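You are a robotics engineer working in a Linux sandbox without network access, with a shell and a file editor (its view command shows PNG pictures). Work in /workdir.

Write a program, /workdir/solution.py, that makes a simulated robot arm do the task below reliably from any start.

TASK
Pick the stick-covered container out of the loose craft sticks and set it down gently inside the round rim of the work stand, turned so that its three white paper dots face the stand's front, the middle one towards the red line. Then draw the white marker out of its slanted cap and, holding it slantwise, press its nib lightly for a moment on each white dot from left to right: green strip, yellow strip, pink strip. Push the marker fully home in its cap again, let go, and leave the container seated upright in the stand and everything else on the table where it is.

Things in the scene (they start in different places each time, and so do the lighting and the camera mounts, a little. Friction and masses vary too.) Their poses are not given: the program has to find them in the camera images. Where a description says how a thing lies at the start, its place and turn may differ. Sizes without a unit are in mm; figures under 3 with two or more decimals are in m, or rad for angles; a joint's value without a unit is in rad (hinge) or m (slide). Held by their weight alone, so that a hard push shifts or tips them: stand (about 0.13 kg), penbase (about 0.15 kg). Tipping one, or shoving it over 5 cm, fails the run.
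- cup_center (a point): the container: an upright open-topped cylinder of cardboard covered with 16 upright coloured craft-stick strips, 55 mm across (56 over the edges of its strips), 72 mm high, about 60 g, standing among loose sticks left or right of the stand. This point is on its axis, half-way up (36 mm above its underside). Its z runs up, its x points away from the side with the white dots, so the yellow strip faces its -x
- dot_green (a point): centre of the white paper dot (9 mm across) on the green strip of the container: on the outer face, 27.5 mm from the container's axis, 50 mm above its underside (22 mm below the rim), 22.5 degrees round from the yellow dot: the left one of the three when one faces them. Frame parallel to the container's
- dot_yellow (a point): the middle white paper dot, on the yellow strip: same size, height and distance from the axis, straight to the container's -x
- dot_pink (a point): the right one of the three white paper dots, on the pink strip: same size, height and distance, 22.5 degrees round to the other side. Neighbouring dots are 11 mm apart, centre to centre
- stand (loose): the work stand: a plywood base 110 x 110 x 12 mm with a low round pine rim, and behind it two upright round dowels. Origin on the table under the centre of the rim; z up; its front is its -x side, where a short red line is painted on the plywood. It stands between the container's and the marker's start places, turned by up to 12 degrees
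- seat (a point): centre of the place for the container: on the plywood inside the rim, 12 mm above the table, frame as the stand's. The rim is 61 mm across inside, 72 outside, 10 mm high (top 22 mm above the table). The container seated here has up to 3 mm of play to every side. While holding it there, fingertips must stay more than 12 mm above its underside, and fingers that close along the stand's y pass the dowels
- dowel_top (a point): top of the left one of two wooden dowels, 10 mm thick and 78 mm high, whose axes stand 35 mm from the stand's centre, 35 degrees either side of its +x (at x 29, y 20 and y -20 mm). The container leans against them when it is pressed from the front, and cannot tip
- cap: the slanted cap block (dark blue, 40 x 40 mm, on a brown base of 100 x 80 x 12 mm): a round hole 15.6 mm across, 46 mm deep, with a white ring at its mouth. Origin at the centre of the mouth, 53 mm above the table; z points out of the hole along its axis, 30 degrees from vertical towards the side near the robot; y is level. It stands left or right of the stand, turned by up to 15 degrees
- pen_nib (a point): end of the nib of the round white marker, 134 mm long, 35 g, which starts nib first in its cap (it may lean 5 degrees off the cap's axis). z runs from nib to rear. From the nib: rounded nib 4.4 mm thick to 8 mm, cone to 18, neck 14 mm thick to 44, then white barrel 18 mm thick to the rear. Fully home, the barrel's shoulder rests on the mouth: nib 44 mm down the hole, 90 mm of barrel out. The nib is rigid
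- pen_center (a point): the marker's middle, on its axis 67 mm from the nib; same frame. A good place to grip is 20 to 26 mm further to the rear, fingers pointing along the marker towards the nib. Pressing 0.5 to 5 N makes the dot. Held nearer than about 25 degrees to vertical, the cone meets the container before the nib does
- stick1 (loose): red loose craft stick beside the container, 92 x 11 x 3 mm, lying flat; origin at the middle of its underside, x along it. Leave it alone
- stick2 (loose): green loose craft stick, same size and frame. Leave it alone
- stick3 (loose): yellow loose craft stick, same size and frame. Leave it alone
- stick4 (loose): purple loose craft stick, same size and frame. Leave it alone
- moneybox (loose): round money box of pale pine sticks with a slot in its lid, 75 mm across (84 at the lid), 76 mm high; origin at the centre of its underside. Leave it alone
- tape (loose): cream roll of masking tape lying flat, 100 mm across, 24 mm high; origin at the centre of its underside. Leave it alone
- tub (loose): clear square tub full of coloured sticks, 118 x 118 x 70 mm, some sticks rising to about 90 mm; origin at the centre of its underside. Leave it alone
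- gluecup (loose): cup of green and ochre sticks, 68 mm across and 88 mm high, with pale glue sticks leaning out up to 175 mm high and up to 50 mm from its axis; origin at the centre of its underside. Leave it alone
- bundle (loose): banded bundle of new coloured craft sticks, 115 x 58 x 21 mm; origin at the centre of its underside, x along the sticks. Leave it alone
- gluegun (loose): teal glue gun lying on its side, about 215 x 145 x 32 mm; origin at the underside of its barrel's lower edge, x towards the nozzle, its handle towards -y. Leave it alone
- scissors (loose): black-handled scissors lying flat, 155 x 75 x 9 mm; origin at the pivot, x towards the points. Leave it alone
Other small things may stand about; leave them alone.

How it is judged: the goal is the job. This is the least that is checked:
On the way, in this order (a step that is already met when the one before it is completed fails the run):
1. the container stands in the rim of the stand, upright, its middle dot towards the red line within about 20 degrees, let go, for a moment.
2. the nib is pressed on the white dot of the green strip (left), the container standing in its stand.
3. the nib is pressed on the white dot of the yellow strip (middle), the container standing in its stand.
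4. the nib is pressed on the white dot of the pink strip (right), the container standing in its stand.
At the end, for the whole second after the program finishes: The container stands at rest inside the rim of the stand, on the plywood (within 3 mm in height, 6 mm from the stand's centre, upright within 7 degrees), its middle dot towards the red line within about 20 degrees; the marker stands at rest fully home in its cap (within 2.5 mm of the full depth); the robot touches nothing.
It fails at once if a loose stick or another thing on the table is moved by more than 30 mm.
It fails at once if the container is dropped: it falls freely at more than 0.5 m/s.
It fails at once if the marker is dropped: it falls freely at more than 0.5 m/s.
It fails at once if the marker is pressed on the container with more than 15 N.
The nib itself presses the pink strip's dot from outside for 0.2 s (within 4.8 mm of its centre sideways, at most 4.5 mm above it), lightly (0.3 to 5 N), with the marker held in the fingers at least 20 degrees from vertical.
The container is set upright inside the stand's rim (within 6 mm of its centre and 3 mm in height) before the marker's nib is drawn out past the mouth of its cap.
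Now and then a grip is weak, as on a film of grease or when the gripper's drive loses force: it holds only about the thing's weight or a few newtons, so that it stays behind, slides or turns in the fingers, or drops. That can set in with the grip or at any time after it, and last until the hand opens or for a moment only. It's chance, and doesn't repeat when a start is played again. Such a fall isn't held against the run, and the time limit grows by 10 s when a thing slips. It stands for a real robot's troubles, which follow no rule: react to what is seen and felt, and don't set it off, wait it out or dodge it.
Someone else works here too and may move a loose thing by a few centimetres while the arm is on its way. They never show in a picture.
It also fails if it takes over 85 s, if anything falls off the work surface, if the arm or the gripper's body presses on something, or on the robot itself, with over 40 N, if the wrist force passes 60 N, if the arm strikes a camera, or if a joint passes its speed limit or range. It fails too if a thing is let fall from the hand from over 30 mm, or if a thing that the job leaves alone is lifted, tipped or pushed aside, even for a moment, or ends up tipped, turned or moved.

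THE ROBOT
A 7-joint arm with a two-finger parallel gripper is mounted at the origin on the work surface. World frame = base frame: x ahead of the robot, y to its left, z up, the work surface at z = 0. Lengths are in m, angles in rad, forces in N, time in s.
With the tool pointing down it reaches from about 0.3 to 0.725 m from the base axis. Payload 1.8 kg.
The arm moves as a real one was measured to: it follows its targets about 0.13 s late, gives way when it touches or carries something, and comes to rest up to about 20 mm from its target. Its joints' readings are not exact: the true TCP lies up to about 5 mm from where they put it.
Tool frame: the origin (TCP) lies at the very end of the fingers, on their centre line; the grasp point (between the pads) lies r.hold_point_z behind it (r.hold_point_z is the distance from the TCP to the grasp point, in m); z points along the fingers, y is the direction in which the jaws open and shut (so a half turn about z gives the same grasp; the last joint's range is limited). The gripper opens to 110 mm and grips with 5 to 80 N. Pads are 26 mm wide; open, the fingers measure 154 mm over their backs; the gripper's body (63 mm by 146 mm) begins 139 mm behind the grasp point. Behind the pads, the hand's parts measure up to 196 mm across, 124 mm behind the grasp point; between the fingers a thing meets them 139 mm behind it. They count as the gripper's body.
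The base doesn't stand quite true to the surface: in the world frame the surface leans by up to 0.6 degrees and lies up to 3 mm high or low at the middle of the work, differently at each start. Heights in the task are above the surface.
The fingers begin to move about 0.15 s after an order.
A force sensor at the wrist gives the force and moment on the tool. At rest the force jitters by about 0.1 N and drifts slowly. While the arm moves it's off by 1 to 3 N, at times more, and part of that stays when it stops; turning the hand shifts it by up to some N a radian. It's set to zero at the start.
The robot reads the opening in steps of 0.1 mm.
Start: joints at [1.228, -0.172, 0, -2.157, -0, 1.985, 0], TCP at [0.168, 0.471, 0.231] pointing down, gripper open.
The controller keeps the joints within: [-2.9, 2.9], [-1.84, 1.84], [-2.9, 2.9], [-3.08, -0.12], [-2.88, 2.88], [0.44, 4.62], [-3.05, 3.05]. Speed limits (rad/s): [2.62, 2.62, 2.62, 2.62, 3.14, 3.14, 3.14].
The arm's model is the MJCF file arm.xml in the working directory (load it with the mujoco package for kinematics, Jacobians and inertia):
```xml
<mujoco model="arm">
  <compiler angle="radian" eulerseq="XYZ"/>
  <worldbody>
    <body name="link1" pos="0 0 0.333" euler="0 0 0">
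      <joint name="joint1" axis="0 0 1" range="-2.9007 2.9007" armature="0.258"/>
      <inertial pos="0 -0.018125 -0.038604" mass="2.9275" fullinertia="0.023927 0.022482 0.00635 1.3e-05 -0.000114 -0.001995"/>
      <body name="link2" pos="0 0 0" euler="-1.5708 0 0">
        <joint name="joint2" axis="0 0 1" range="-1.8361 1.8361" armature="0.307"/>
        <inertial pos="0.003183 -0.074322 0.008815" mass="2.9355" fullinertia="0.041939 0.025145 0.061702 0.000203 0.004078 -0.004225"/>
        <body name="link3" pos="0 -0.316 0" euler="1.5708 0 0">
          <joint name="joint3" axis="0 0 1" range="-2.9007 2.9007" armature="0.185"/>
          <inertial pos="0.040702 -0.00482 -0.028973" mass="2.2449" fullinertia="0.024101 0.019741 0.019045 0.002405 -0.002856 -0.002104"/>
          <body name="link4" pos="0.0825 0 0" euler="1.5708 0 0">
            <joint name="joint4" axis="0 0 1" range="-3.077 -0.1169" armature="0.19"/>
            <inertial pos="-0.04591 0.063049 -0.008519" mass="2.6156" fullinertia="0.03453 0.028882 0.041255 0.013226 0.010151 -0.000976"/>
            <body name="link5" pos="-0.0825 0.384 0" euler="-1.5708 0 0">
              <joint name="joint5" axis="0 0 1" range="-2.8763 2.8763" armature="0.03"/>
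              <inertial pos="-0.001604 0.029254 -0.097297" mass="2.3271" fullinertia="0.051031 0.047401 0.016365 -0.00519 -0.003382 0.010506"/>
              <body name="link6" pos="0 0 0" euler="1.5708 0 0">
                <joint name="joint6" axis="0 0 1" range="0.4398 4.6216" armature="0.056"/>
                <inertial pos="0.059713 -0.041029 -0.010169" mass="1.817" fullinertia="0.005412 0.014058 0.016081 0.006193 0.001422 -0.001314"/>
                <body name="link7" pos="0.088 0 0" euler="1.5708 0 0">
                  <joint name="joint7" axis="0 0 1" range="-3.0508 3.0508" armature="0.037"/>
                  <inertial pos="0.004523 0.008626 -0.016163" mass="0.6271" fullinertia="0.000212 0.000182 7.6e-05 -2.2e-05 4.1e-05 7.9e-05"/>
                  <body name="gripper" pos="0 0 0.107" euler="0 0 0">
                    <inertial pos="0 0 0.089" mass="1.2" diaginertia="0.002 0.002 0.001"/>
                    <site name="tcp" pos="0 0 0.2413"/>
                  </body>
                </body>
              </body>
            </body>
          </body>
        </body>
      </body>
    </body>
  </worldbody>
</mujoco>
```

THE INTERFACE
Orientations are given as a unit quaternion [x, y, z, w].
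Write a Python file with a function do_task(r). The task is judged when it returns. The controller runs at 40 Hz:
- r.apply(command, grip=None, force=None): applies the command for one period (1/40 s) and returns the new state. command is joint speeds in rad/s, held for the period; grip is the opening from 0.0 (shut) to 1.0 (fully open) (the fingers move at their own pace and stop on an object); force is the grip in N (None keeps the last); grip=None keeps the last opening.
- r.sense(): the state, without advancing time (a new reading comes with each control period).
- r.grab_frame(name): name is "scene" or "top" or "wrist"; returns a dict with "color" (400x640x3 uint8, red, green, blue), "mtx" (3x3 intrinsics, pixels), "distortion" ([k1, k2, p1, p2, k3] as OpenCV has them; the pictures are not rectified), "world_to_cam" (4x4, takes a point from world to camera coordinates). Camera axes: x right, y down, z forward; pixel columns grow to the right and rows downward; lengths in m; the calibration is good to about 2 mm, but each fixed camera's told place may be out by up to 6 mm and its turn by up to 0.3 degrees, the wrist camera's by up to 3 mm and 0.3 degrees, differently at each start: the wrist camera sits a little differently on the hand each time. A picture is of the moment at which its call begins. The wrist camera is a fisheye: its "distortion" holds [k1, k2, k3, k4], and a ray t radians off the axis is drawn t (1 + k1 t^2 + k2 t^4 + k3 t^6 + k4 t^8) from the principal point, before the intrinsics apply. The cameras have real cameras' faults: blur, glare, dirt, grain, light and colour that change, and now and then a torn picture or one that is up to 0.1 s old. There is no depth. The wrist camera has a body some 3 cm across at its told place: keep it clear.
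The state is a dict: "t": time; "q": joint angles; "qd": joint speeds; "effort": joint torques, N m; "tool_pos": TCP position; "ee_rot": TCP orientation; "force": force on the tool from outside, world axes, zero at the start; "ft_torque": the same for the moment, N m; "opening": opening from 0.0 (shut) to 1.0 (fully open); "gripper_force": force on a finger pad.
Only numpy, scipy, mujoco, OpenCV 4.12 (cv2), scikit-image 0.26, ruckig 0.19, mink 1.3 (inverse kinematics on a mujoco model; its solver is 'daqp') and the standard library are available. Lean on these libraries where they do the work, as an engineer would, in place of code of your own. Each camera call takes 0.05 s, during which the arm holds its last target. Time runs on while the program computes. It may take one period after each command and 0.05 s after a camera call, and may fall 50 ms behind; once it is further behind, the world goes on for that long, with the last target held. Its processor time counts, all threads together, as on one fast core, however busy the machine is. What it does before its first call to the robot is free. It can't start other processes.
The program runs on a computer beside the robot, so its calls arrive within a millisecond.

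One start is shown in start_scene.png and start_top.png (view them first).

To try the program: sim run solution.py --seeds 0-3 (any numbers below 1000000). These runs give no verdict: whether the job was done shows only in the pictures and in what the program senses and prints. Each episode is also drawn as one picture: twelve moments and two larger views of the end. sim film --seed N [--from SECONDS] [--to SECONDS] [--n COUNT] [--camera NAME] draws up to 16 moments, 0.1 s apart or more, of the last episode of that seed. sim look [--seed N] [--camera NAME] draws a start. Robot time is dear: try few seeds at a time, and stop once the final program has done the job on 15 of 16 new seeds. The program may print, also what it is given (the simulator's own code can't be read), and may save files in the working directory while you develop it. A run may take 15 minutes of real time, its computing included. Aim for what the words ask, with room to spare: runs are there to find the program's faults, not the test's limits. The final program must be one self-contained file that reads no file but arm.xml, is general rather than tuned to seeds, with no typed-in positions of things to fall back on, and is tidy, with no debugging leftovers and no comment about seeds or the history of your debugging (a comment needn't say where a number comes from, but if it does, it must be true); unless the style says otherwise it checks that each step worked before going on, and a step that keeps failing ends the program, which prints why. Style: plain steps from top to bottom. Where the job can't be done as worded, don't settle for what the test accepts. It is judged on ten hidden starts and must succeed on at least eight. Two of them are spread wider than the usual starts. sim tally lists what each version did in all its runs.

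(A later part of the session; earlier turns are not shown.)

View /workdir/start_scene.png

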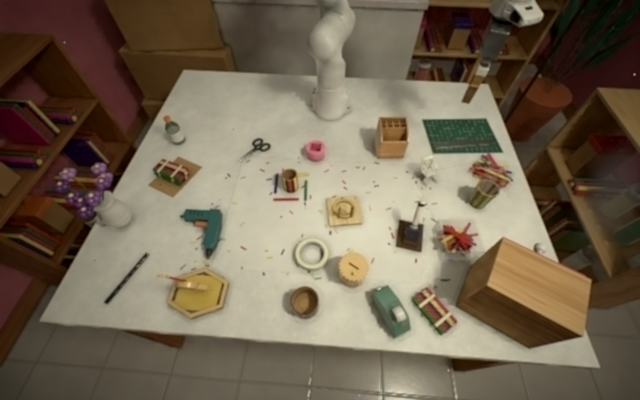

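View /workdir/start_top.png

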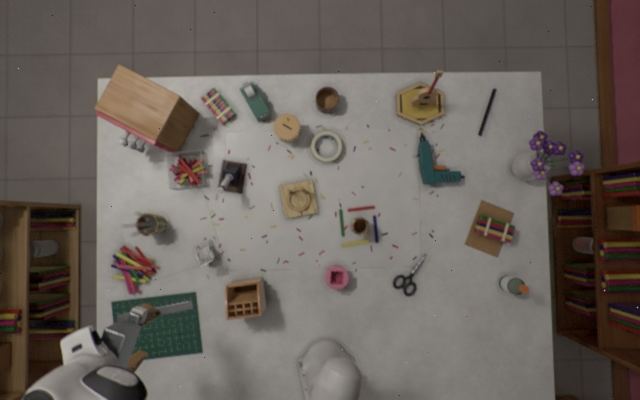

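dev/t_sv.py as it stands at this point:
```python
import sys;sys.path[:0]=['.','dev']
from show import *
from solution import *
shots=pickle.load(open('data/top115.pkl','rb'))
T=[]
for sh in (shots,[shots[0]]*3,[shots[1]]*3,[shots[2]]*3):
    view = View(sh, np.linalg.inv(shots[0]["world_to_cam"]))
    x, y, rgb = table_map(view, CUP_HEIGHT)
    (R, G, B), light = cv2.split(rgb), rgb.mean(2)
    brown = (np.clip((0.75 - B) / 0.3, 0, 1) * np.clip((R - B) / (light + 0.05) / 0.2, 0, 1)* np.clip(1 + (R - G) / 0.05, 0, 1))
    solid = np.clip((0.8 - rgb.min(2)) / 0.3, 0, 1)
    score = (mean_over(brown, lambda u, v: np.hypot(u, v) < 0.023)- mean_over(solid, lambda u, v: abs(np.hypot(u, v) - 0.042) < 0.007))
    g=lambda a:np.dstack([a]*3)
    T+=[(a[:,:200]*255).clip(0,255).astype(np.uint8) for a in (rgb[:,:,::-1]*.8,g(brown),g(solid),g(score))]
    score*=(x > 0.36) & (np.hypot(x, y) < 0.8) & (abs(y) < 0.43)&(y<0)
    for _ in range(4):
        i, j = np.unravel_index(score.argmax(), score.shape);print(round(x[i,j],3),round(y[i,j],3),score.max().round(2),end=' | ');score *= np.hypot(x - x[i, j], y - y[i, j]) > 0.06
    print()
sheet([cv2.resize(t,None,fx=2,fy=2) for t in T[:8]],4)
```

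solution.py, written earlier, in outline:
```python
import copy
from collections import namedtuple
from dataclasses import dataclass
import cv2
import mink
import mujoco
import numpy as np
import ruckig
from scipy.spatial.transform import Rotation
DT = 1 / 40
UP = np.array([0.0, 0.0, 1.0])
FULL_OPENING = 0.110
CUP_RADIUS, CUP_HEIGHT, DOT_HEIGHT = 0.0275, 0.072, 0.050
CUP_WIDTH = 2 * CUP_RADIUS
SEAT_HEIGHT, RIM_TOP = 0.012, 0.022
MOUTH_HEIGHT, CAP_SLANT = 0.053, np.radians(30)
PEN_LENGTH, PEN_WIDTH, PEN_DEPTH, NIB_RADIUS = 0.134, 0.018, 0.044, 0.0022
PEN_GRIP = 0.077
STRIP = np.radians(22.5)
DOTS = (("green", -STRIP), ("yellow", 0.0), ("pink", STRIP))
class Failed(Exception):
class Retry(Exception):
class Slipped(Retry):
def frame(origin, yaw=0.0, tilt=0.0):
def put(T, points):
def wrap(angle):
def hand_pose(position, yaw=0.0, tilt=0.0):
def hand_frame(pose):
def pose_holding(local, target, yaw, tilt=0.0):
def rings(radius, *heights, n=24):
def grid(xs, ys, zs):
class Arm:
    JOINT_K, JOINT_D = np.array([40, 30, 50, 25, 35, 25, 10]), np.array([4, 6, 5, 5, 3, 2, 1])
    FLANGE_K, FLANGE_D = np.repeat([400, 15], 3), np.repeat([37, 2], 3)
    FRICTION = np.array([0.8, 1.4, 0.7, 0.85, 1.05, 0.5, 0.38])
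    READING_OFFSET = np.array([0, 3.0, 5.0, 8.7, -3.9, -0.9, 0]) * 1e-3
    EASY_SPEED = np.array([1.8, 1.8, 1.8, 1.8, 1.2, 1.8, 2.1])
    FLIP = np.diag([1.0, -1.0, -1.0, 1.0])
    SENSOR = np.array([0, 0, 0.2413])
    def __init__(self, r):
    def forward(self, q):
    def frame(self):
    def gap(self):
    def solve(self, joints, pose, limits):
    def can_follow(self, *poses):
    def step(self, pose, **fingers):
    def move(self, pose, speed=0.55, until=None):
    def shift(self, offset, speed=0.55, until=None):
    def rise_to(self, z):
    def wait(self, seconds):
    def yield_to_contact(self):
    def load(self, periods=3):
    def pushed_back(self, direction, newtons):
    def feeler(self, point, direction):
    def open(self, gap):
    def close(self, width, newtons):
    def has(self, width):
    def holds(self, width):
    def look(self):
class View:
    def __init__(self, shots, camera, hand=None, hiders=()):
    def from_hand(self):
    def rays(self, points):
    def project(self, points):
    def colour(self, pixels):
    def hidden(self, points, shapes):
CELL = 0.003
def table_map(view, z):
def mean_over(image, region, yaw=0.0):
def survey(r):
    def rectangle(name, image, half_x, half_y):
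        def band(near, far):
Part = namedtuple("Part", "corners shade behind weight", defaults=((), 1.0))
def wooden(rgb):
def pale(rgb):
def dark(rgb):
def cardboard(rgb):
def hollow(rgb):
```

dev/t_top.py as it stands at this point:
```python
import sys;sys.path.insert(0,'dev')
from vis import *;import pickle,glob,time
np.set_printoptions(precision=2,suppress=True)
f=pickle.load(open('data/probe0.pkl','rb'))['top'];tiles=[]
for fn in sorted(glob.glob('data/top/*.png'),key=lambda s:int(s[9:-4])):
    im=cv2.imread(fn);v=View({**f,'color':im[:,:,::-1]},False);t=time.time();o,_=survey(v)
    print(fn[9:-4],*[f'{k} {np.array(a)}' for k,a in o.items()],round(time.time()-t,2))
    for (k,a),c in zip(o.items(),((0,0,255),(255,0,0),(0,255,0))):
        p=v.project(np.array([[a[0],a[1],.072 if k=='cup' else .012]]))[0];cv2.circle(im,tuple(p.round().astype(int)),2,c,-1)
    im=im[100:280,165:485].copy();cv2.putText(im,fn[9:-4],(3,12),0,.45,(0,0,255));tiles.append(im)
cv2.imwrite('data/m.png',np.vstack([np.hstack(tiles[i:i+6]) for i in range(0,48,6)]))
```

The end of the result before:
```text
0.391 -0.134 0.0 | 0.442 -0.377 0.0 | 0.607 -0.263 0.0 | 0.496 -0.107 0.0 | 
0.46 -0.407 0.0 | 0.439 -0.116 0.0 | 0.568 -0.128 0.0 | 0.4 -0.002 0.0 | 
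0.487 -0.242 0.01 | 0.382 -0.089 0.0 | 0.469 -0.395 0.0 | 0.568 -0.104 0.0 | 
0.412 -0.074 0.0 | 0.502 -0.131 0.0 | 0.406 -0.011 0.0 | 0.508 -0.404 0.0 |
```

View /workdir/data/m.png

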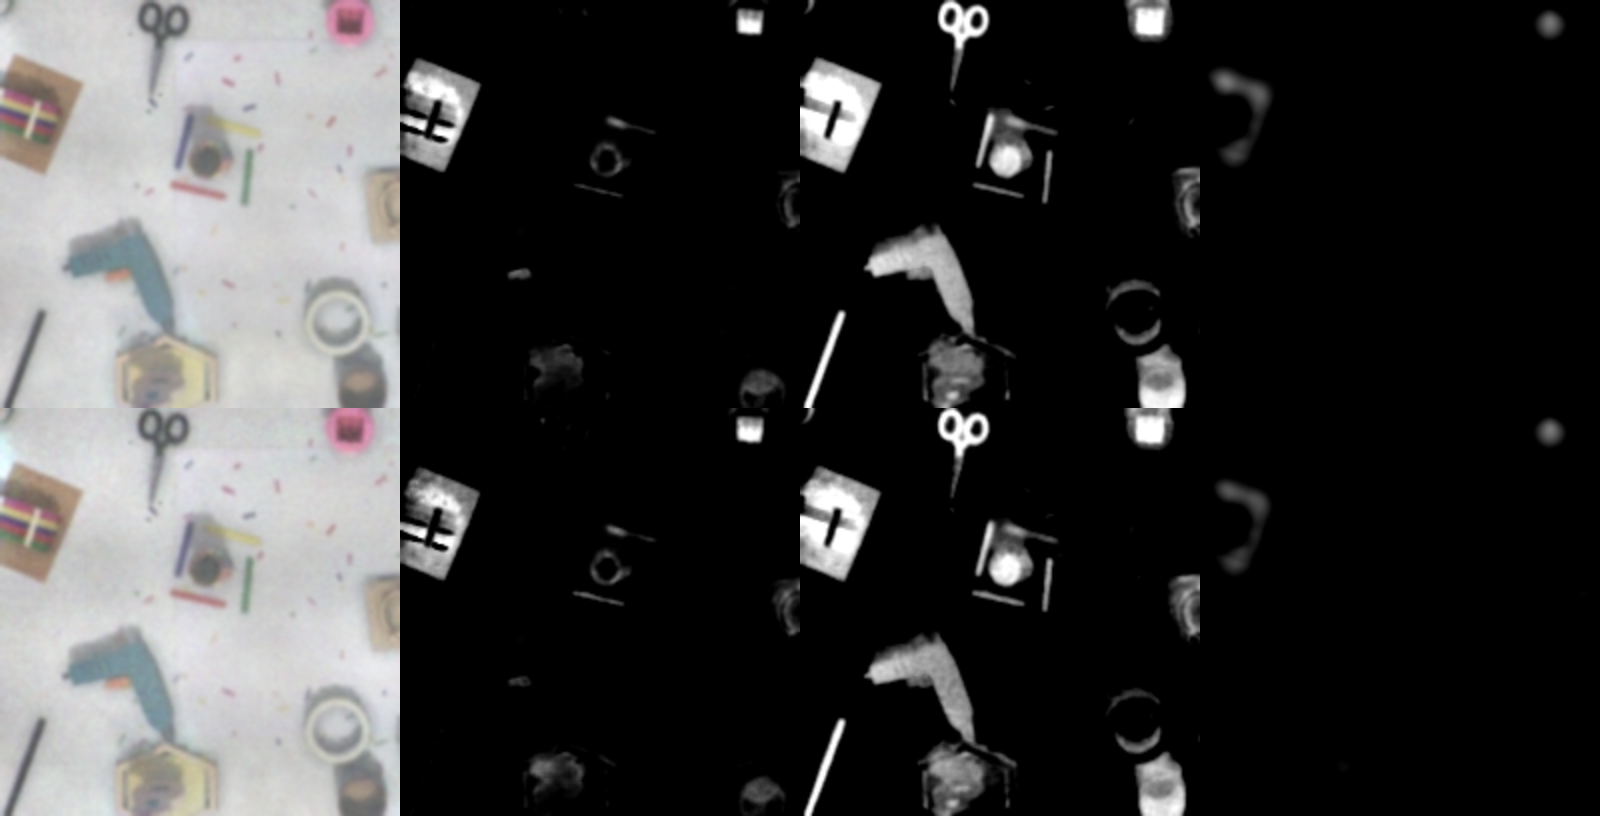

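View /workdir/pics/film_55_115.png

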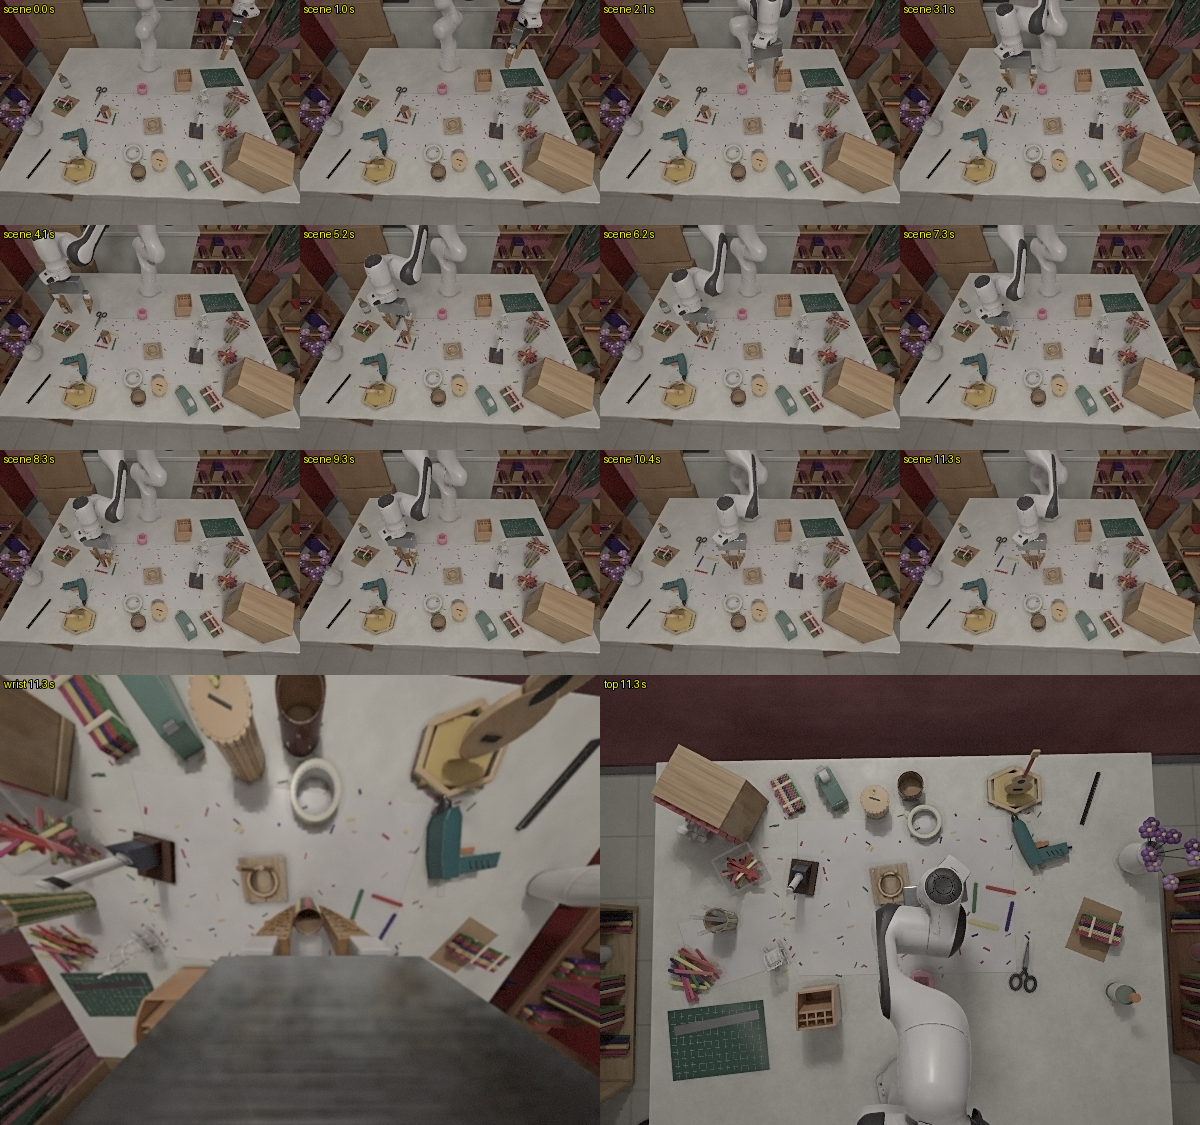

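```bash
cd /workdir && sim look --seed 115 --camera top; python - <<'E'
import pickle,cv2,numpy as np,glob
sh=pickle.load(open('data/top115.pkl','rb'))
ims=[sh[0]['color'][:,:,::-1]]
for fn in sorted(glob.glob('data/probe*.pkl')):
    d=pickle.load(open(fn,'rb'))
    if isinstance(d,dict): 
        print(fn,list(d)[:8])
        if 'top' in d: ims.append(d['top']['color'][:,:,::-1])
f=sorted(glob.glob('pics/*115*'));print(f)
ims.append(cv2.resize(cv2.imread([x for x in f if 'look' in x or 'top' in x][-1]),(640,400)))
ims.append(cv2.imread('data/top/10.png'))
ims=ims[:2]+ims[-2:]
cv2.imwrite('data/m.png',np.vstack([np.hstack(ims[:2]),np.hstack(ims[2:])]))
E
```

View /workdir/data/m.png

```text
picture: /workdir/pics/look_50.png
data/probe0.pkl ['scene', 'top', 'wrist']
['pics/film_54_115.png', 'pics/film_55_115.png']
Traceback (most recent call last):
  File "<stdin>", line 10, in <module>
IndexError: list index out of range
```

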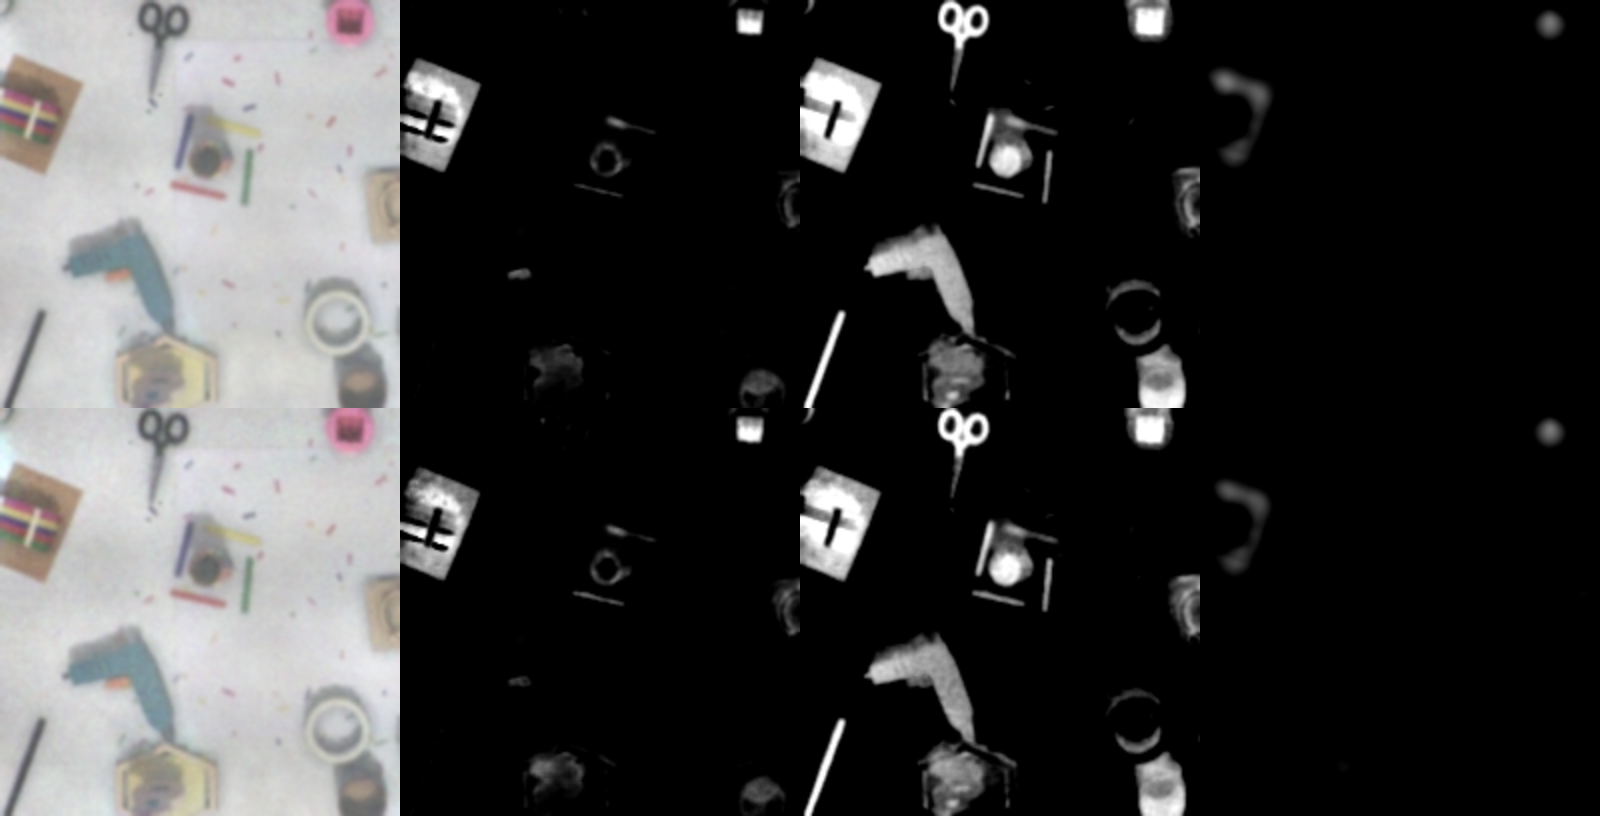

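```bash
cd /workdir && python - <<'E'
import pickle,cv2,numpy as np,glob
sh=pickle.load(open('data/top115.pkl','rb'));d=pickle.load(open('data/probe0.pkl','rb'))
ims=[sh[0]['color'][:,:,::-1],cv2.resize(cv2.imread('pics/look_50.png'),(640,400)),d['top']['color'][:,:,::-1],d['scene']['color'][:,:,::-1]]
cv2.imwrite('data/m.png',np.vstack([np.hstack(ims[:2]),np.hstack(ims[2:])]))
E
```

View /workdir/data/m.png

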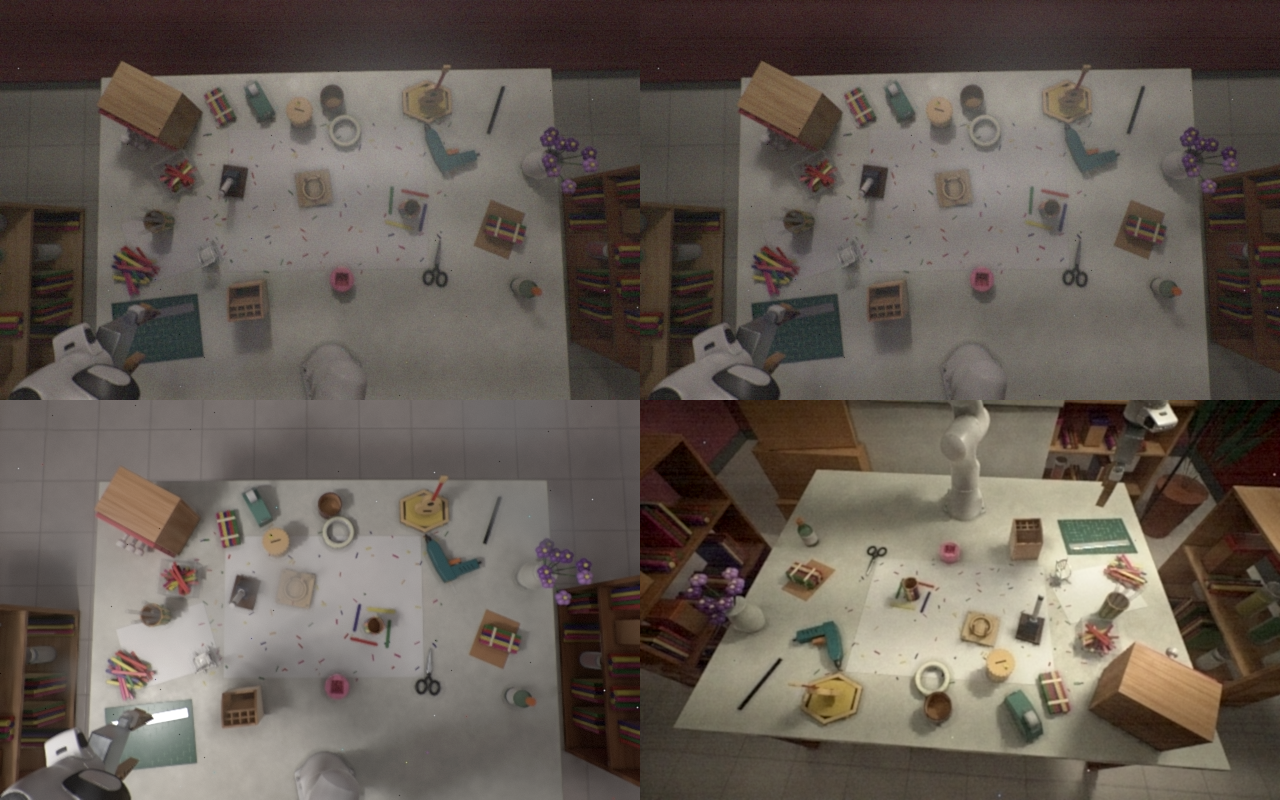

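```bash
cd /workdir && cp pics/look_50.png data/top/115.png && time (for s in $(seq 1000 1159); do p=$(sim look --seed $s --camera top | sed -n 's/^picture: //p'); cp $p data/top/$s.png; done); ls data/top | wc -l; python -c "
import cv2;print(cv2.imread('data/top/1000.png').shape,cv2.imread('data/top/10.png').shape)"
```

```text
209
(400, 640, 3) (400, 640, 3)

real	21m5.279s
user	0m8.128s
sys	0m2.691s
```

```bash
cd /workdir && cat > dev/t_sv.py <<'E'
import sys;sys.path[:0]=['.','dev']
import importlib,glob,pickle,cv2,numpy as np
S=importlib.import_module(sys.argv[1])
f=pickle.load(open('data/probe0.pkl','rb'))['top']
class R:
    def grab_frame(s,n): return {**f,'color':s.im}
out={}
for fn in sorted(glob.glob('data/top/*.png'),key=lambda s:int(s[9:-4])):
    r=R();r.im=cv2.imread(fn)[:,:,::-1].copy()
    try: out[int(fn[9:-4])]=S.survey(r)
    except Exception as e: print(fn,repr(e))
pickle.dump(out,open(f'data/sv_{sys.argv[1]}.pkl','wb'))
v=S.View([f]*3,np.linalg.inv(f['world_to_cam']));T=[]
for k,o in out.items():
    im=cv2.imread(f'data/top/{k}.png');im=(im*(215/np.percentile(im[100:280,165:485],90))).clip(0,255).astype(np.uint8)
    for a,z,c in ((o[0],.012,(0,0,255)),(o[1],.04,(255,0,0)),(o[2][0],.072,(0,255,0))):
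        p=v.project(np.array([[a[0],a[1],z]]))[0];cv2.circle(im,tuple(p.round().astype(int)),17,c,1)
    im=cv2.resize(im[115:265,175:475],None,fx=.8,fy=.8,interpolation=cv2.INTER_AREA);cv2.putText(im,str(k),(3,12),0,.45,(0,0,255));T.append(im)
T+=[T[0]*0]*(-len(T)%112)
for n in range(len(T)//112): cv2.imwrite(f'data/m{n}.png',np.vstack([np.hstack(T[n*112+i:n*112+i+8]) for i in range(0,112,8)]))
E
cp solution.py dev/v5.py; python dev/t_sv.py v5
```

View /workdir/data/m0.png

View /workdir/data/m1.png

```text
data/top/1151.png Retry('the stand is not in the top picture')
```

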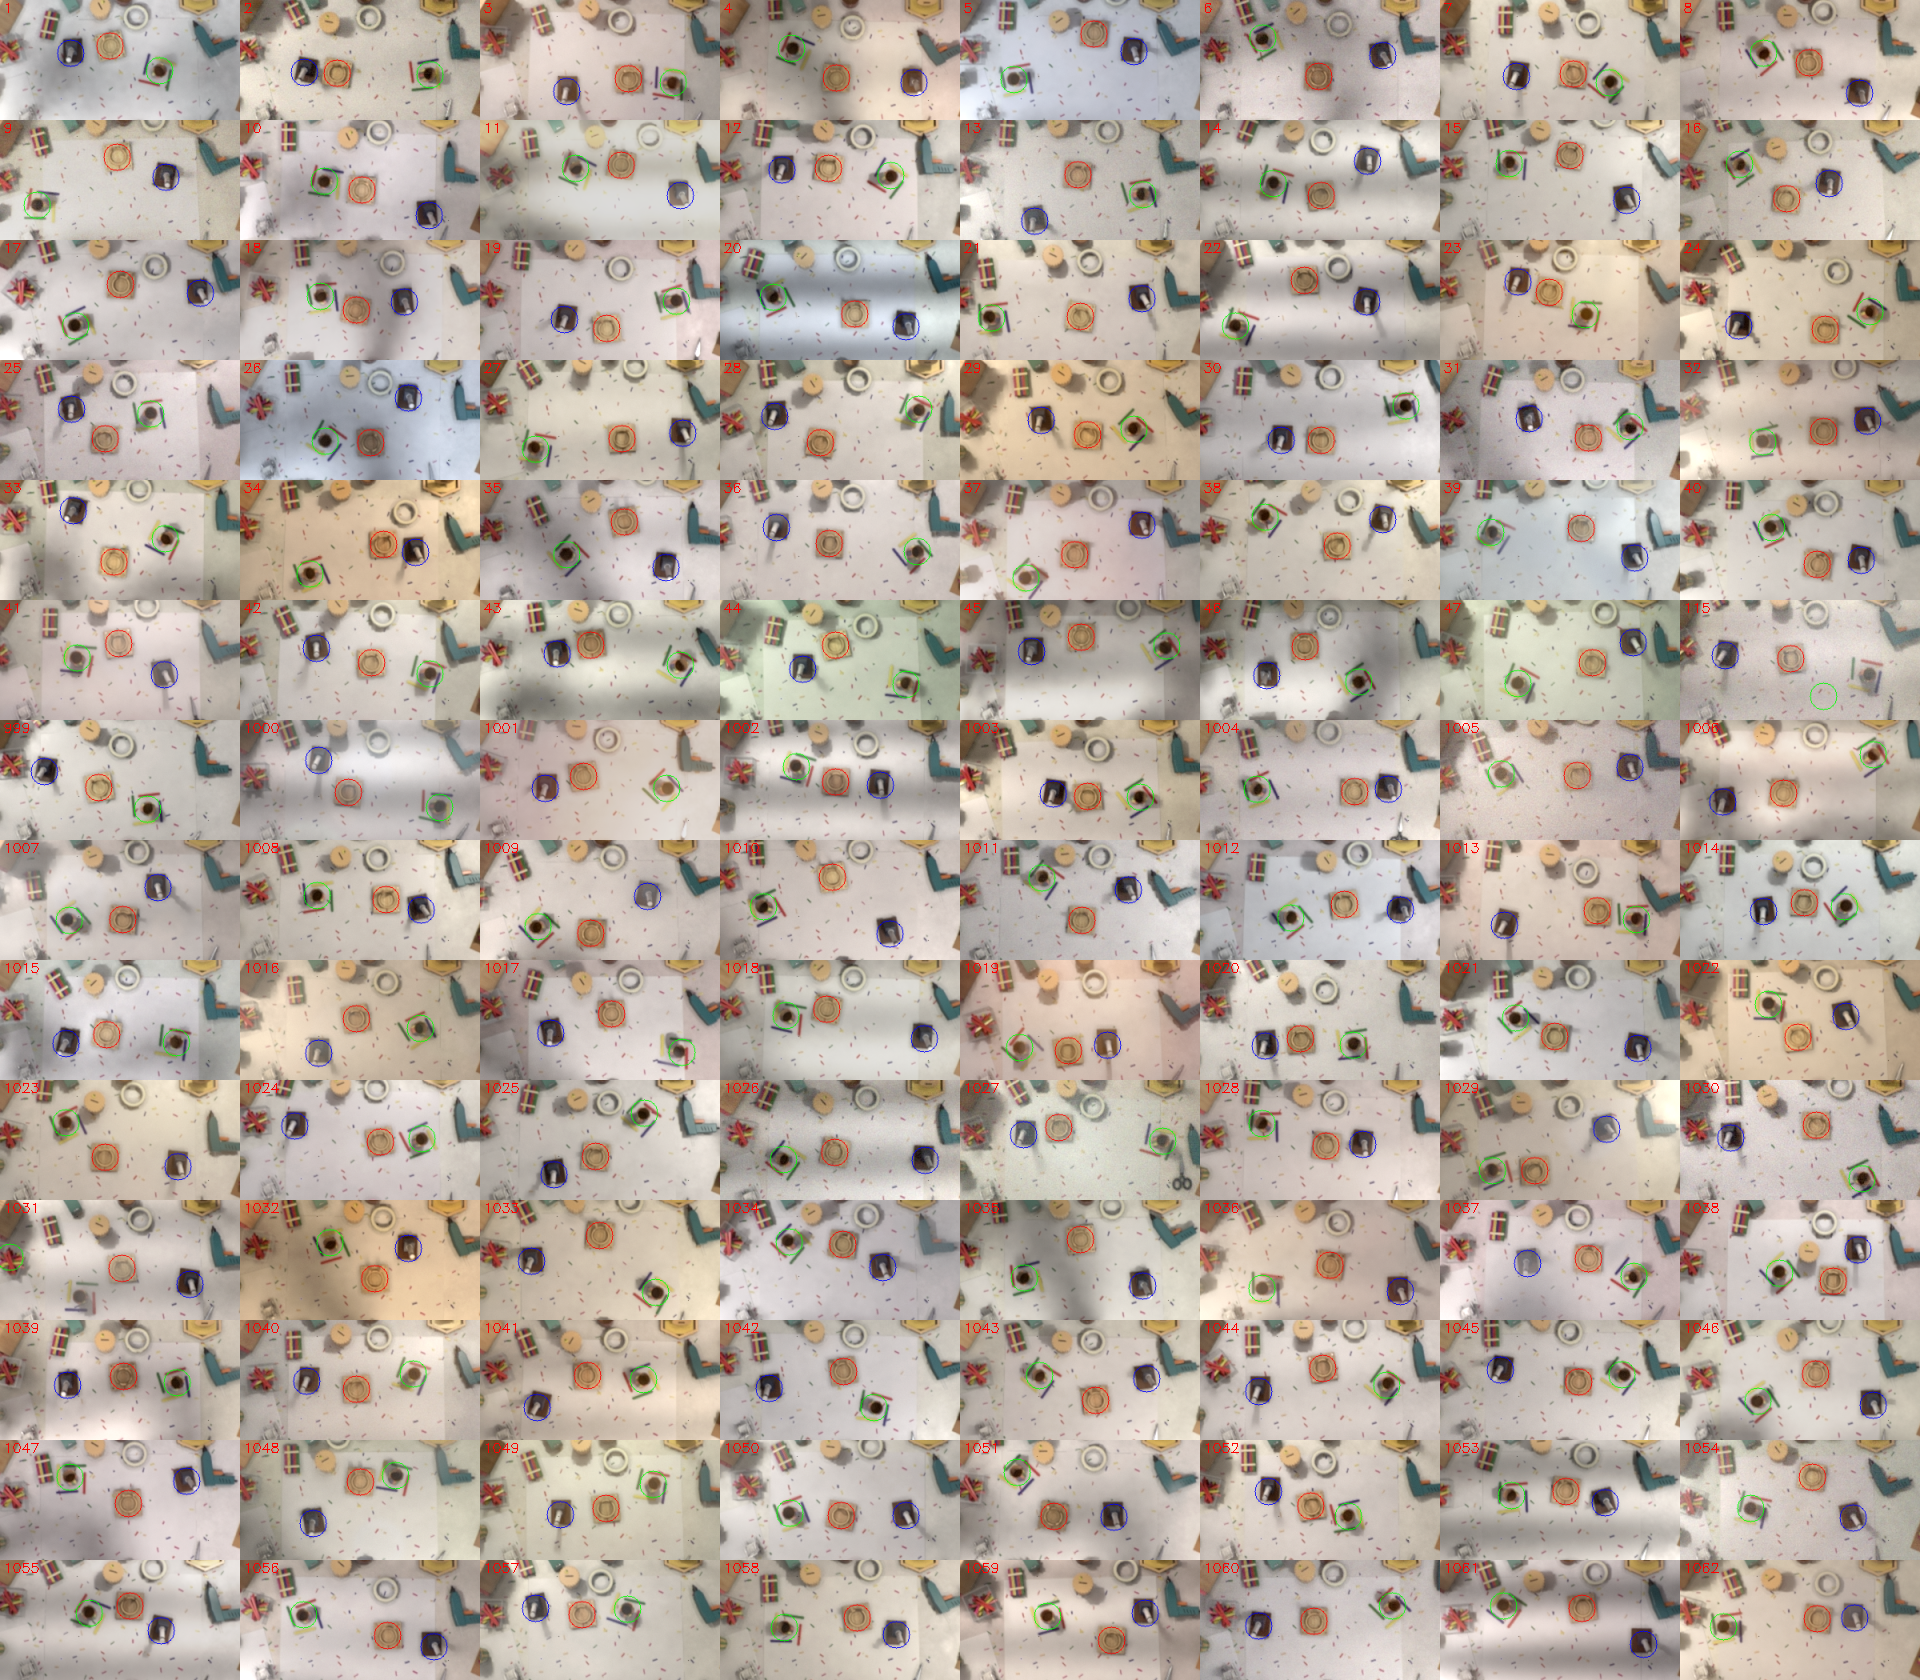

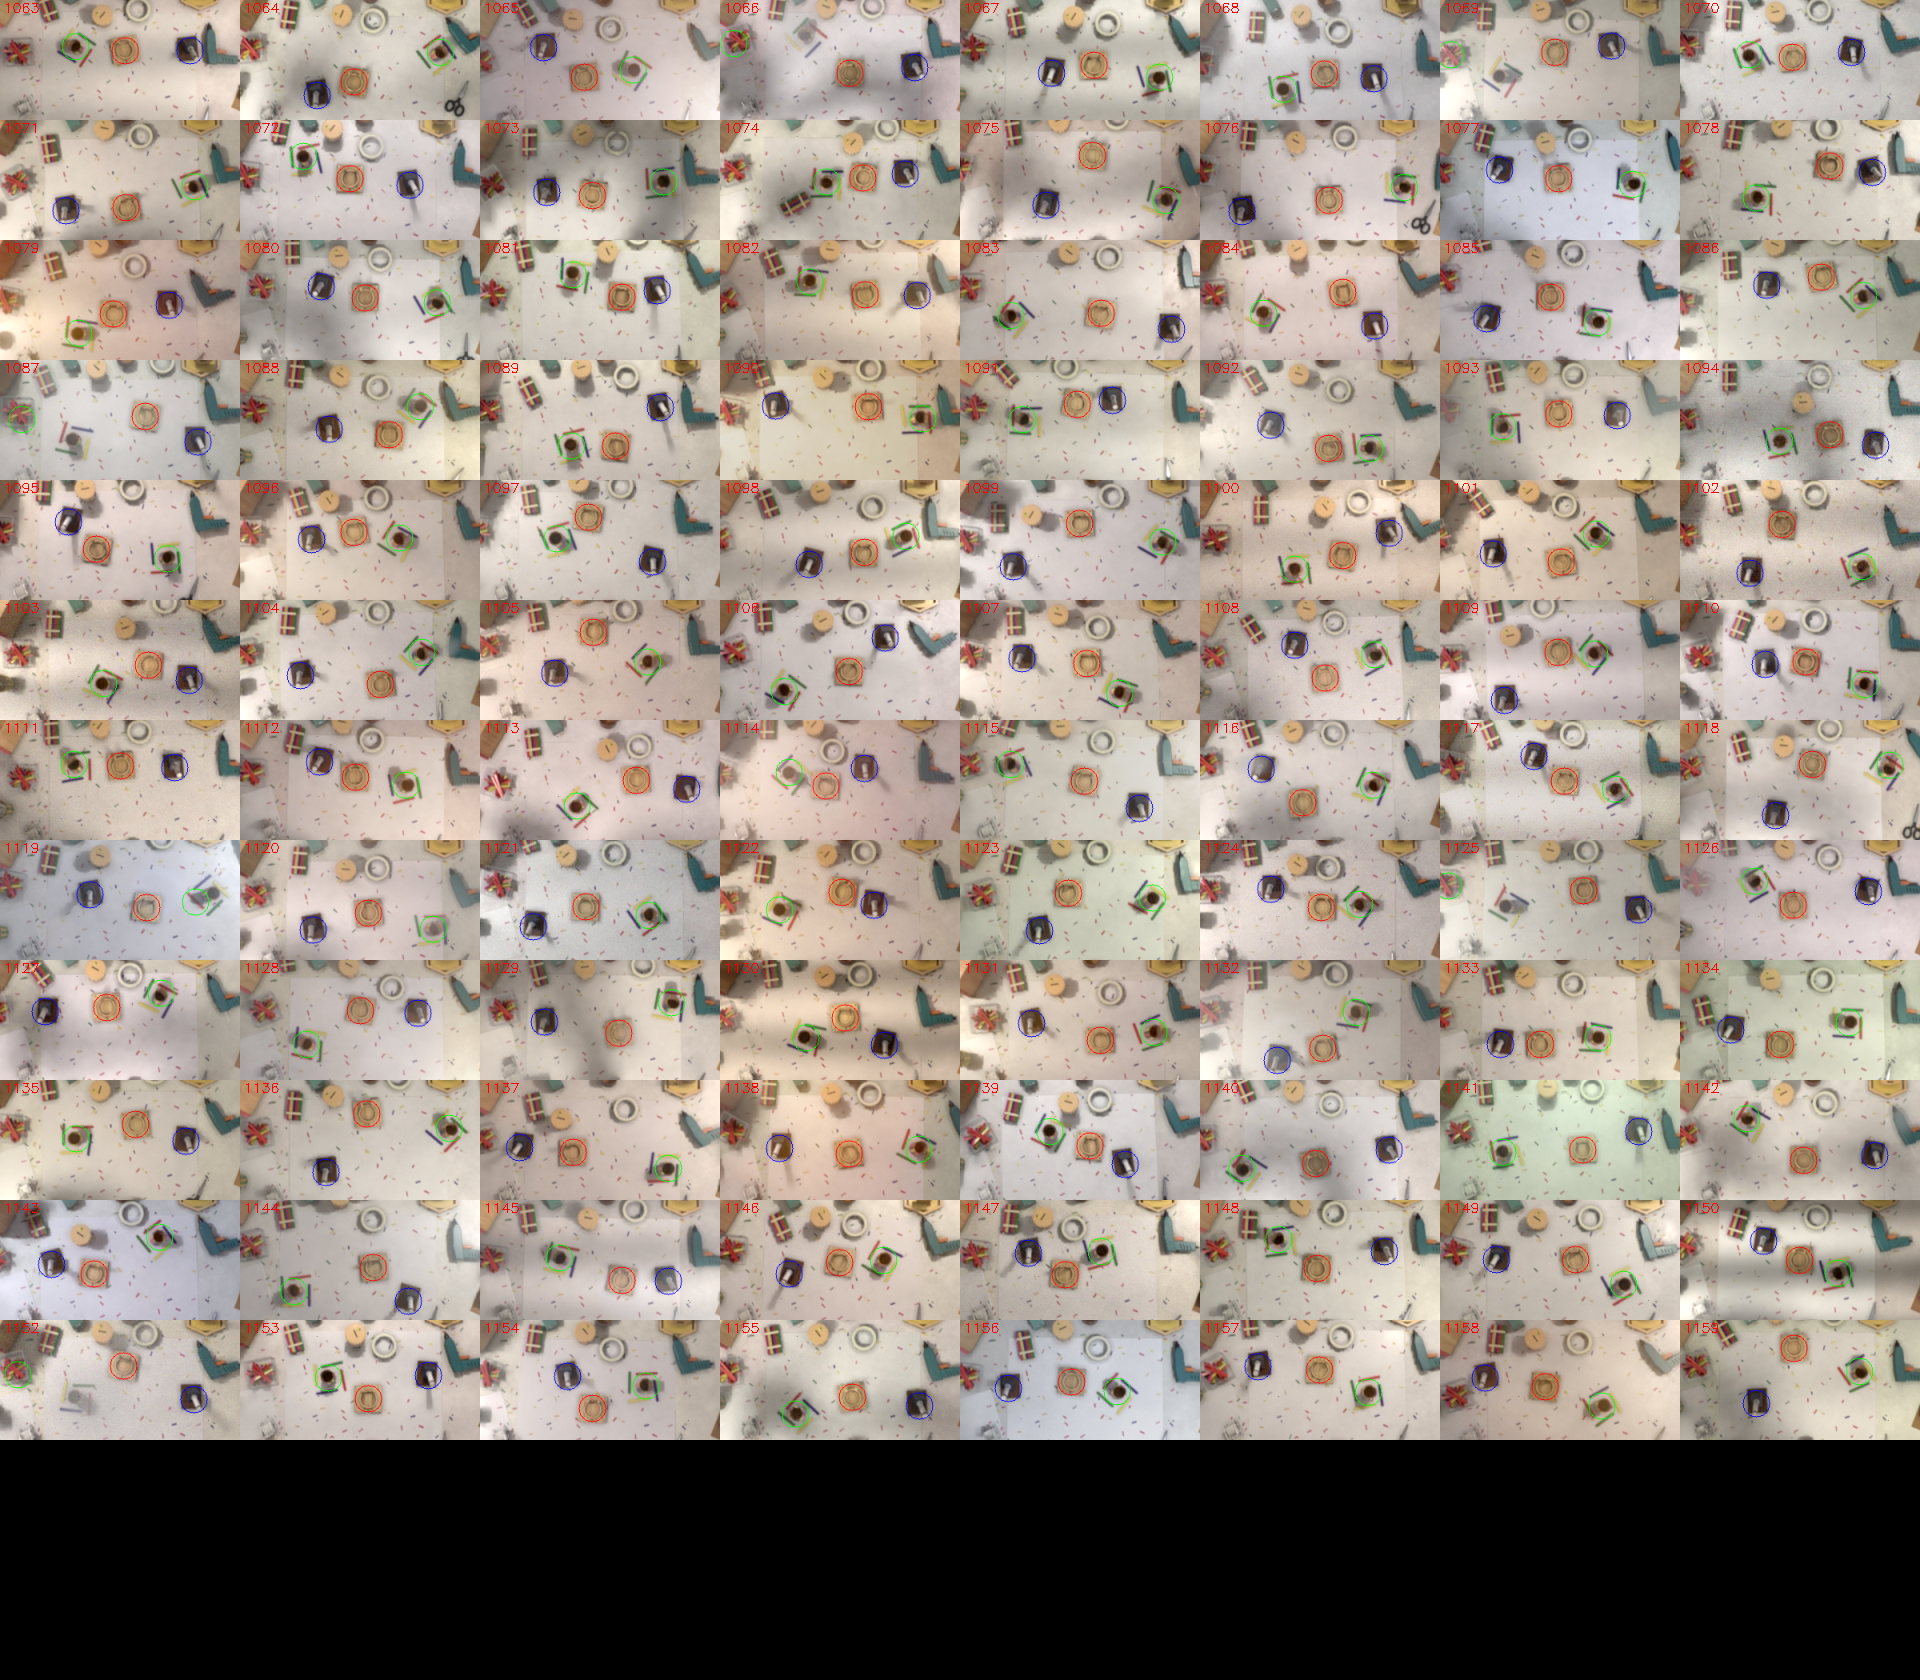

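```bash
cd /workdir && cat > dev/t_sv2.py <<'E'
import sys;sys.path[:0]=['.','dev']
import pickle,cv2,numpy as np
from solution import *
f=pickle.load(open('data/probe0.pkl','rb'))['top'];old=pickle.load(open('data/sv_v5.pkl','rb'))
import glob
def cupscore(rgb):
    shade=1-rgb.mean(2);core=lambda u,v:np.hypot(u,v)<0.019
    mean=mean_over(rgb,core);inside=1-mean.mean(2)
    patchy=np.sqrt(np.maximum(mean_over(rgb**2,core)-mean**2,0).mean(2))
    around=mean_over(abs(shade),lambda u,v:abs(np.hypot(u,v)-0.040)<0.006)
    tint=np.maximum(mean[...,1]-mean[...,0],0)+np.maximum(mean[...,2]-mean[...,1],0)
    return (inside-A*around-B*patchy-C*tint)/(abs(inside)+E)
M={}
for fn in glob.glob('data/top/*.png'):
    k=int(fn[9:-4]);v=View([{**f,'color':cv2.imread(fn)[:,:,::-1].copy()}]*3,np.linalg.inv(f['world_to_cam']));M[k]=table_map(v,CUP_HEIGHT)
bad=[115,1031,1066,1069,1087,1119,1125,1152]
for A,B,C,E in [(1,1,3,.15),(1,1,3,.3),(1,.5,3,.2),(1,1.5,3,.2),(1.3,.7,3,.2),(1,1,1.5,.2)]:
    out=[]
    for k,(x,y,rgb) in M.items():
        if k not in old: continue
        st,cap,cups=old[k];sc=cupscore(rgb)
        sc[~((x > 0.36) & (np.hypot(x, y) < 0.8) & (abs(y) < 0.43)& ((y - st[1]) * np.sign(st[1] - cap[1]) > 0.06))]=-1
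        i,j=np.unravel_index(sc.argmax(),sc.shape);p=np.array([x[i,j],y[i,j]]);t=p if k in bad else cups[0][:2]
        near=np.hypot(x-t[0],y-t[1]);o=np.where(near>.06,sc,-1);a,b=np.unravel_index(o.argmax(),sc.shape)
        out.append((round(sc[near<.02].max()-o.max(),2),k,round(sc[near<.02].max(),2),round(x[a,b],2),round(y[a,b],2),*(p.round(2) if k in bad else ())))
    out.sort();print(A,B,C,E,np.median([o[0] for o in out]));print('  ',*[np.round(np.array(o,float),2).tolist() for o in out[:7]])
print([np.round(np.array(o,float),2).tolist() for o in out if o[1] in bad])
E
python dev/t_sv2.py
```

```text
1 1 3 0.15 0.27
   [0.01, 1031.0, 0.48, 0.44, 0.15, 0.76, 0.16] [0.05, 28.0, 0.49, 0.57, -0.26] [0.06, 1034.0, 0.55, 0.38, 0.33] [0.06, 1083.0, 0.46, 0.73, 0.09] [0.07, 21.0, 0.51, 0.7, 0.07] [0.07, 1122.0, 0.59, 0.37, 0.32] [0.08, 1065.0, 0.52, 0.69, -0.36]
1 1 3 0.3 0.25
   [0.02, 1031.0, 0.39, 0.44, 0.15, 0.76, 0.16] [0.05, 1152.0, 0.31, 0.79, 0.14, 0.51, 0.18] [0.06, 28.0, 0.41, 0.57, -0.26] [0.07, 1065.0, 0.43, 0.69, -0.36] [0.08, 1005.0, 0.42, 0.75, 0.03] [0.09, 21.0, 0.44, 0.7, 0.07] [0.09, 1034.0, 0.47, 0.38, 0.33]
1 0.5 3 0.2 0.22
   [0.03, 1034.0, 0.54, 0.38, 0.33] [0.04, 28.0, 0.49, 0.57, -0.26] [0.04, 1152.0, 0.38, 0.79, 0.13, 0.51, 0.18] [0.05, 5.0, 0.52, 0.38, 0.33] [0.05, 1031.0, 0.5, 0.44, 0.15, 0.76, 0.16] [0.05, 1065.0, 0.5, 0.69, -0.36] [0.05, 1122.0, 0.57, 0.37, 0.32]
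1 1.5 3 0.2 0.29
   [0.02, 1031.0, 0.42, 0.76, 0.16, 0.44, 0.15] [0.05, 1083.0, 0.39, 0.73, 0.09] [0.06, 28.0, 0.44, 0.57, -0.26] [0.09, 21.0, 0.46, 0.7, 0.08] [0.09, 1019.0, 0.4, 0.67, 0.11] [0.1, 39.0, 0.39, 0.75, 0.14] [0.1, 1005.0, 0.47, 0.75, 0.03]
1.3 0.7 3 0.2 0.255
   [0.01, 1034.0, 0.47, 0.38, 0.33] [0.03, 28.0, 0.4, 0.57, -0.26] [0.04, 5.0, 0.44, 0.38, 0.33] [0.04, 9.0, 0.49, 0.37, 0.32] [0.04, 1122.0, 0.51, 0.37, 0.32] [0.05, 21.0, 0.42, 0.7, 0.07] [0.05, 1065.0, 0.43, 0.69, -0.36]
1 1 1.5 0.2 0.25
   [0.02, 1031.0, 0.45, 0.44, 0.15, 0.76, 0.16] [0.05, 28.0, 0.46, 0.57, -0.26] [0.05, 1152.0, 0.36, 0.79, 0.14, 0.51, 0.18] [0.07, 21.0, 0.49, 0.77, 0.19] [0.07, 1034.0, 0.52, 0.38, 0.33] [0.07, 1083.0, 0.44, 0.73, 0.09] [0.08, 1065.0, 0.49, 0.69, -0.36]
[[0.02, 1031.0, 0.45, 0.44, 0.15, 0.76, 0.16], [0.05, 1152.0, 0.36, 0.79, 0.14, 0.51, 0.18], [0.09, 1087.0, 0.46, 0.72, 0.07, 0.5, 0.18], [0.1, 1119.0, 0.47, 0.58, -0.3, 0.6, -0.36], [0.12, 1125.0, 0.44, 0.4, 0.32, 0.56, 0.21], [0.15, 1066.0, 0.36, 0.41, 0.32, 0.67, 0.13], [0.17, 115.0, 0.41, 0.46, -0.27, 0.52, -0.26], [0.19, 1069.0, 0.47, 0.37, 0.31, 0.52, 0.23]]
```

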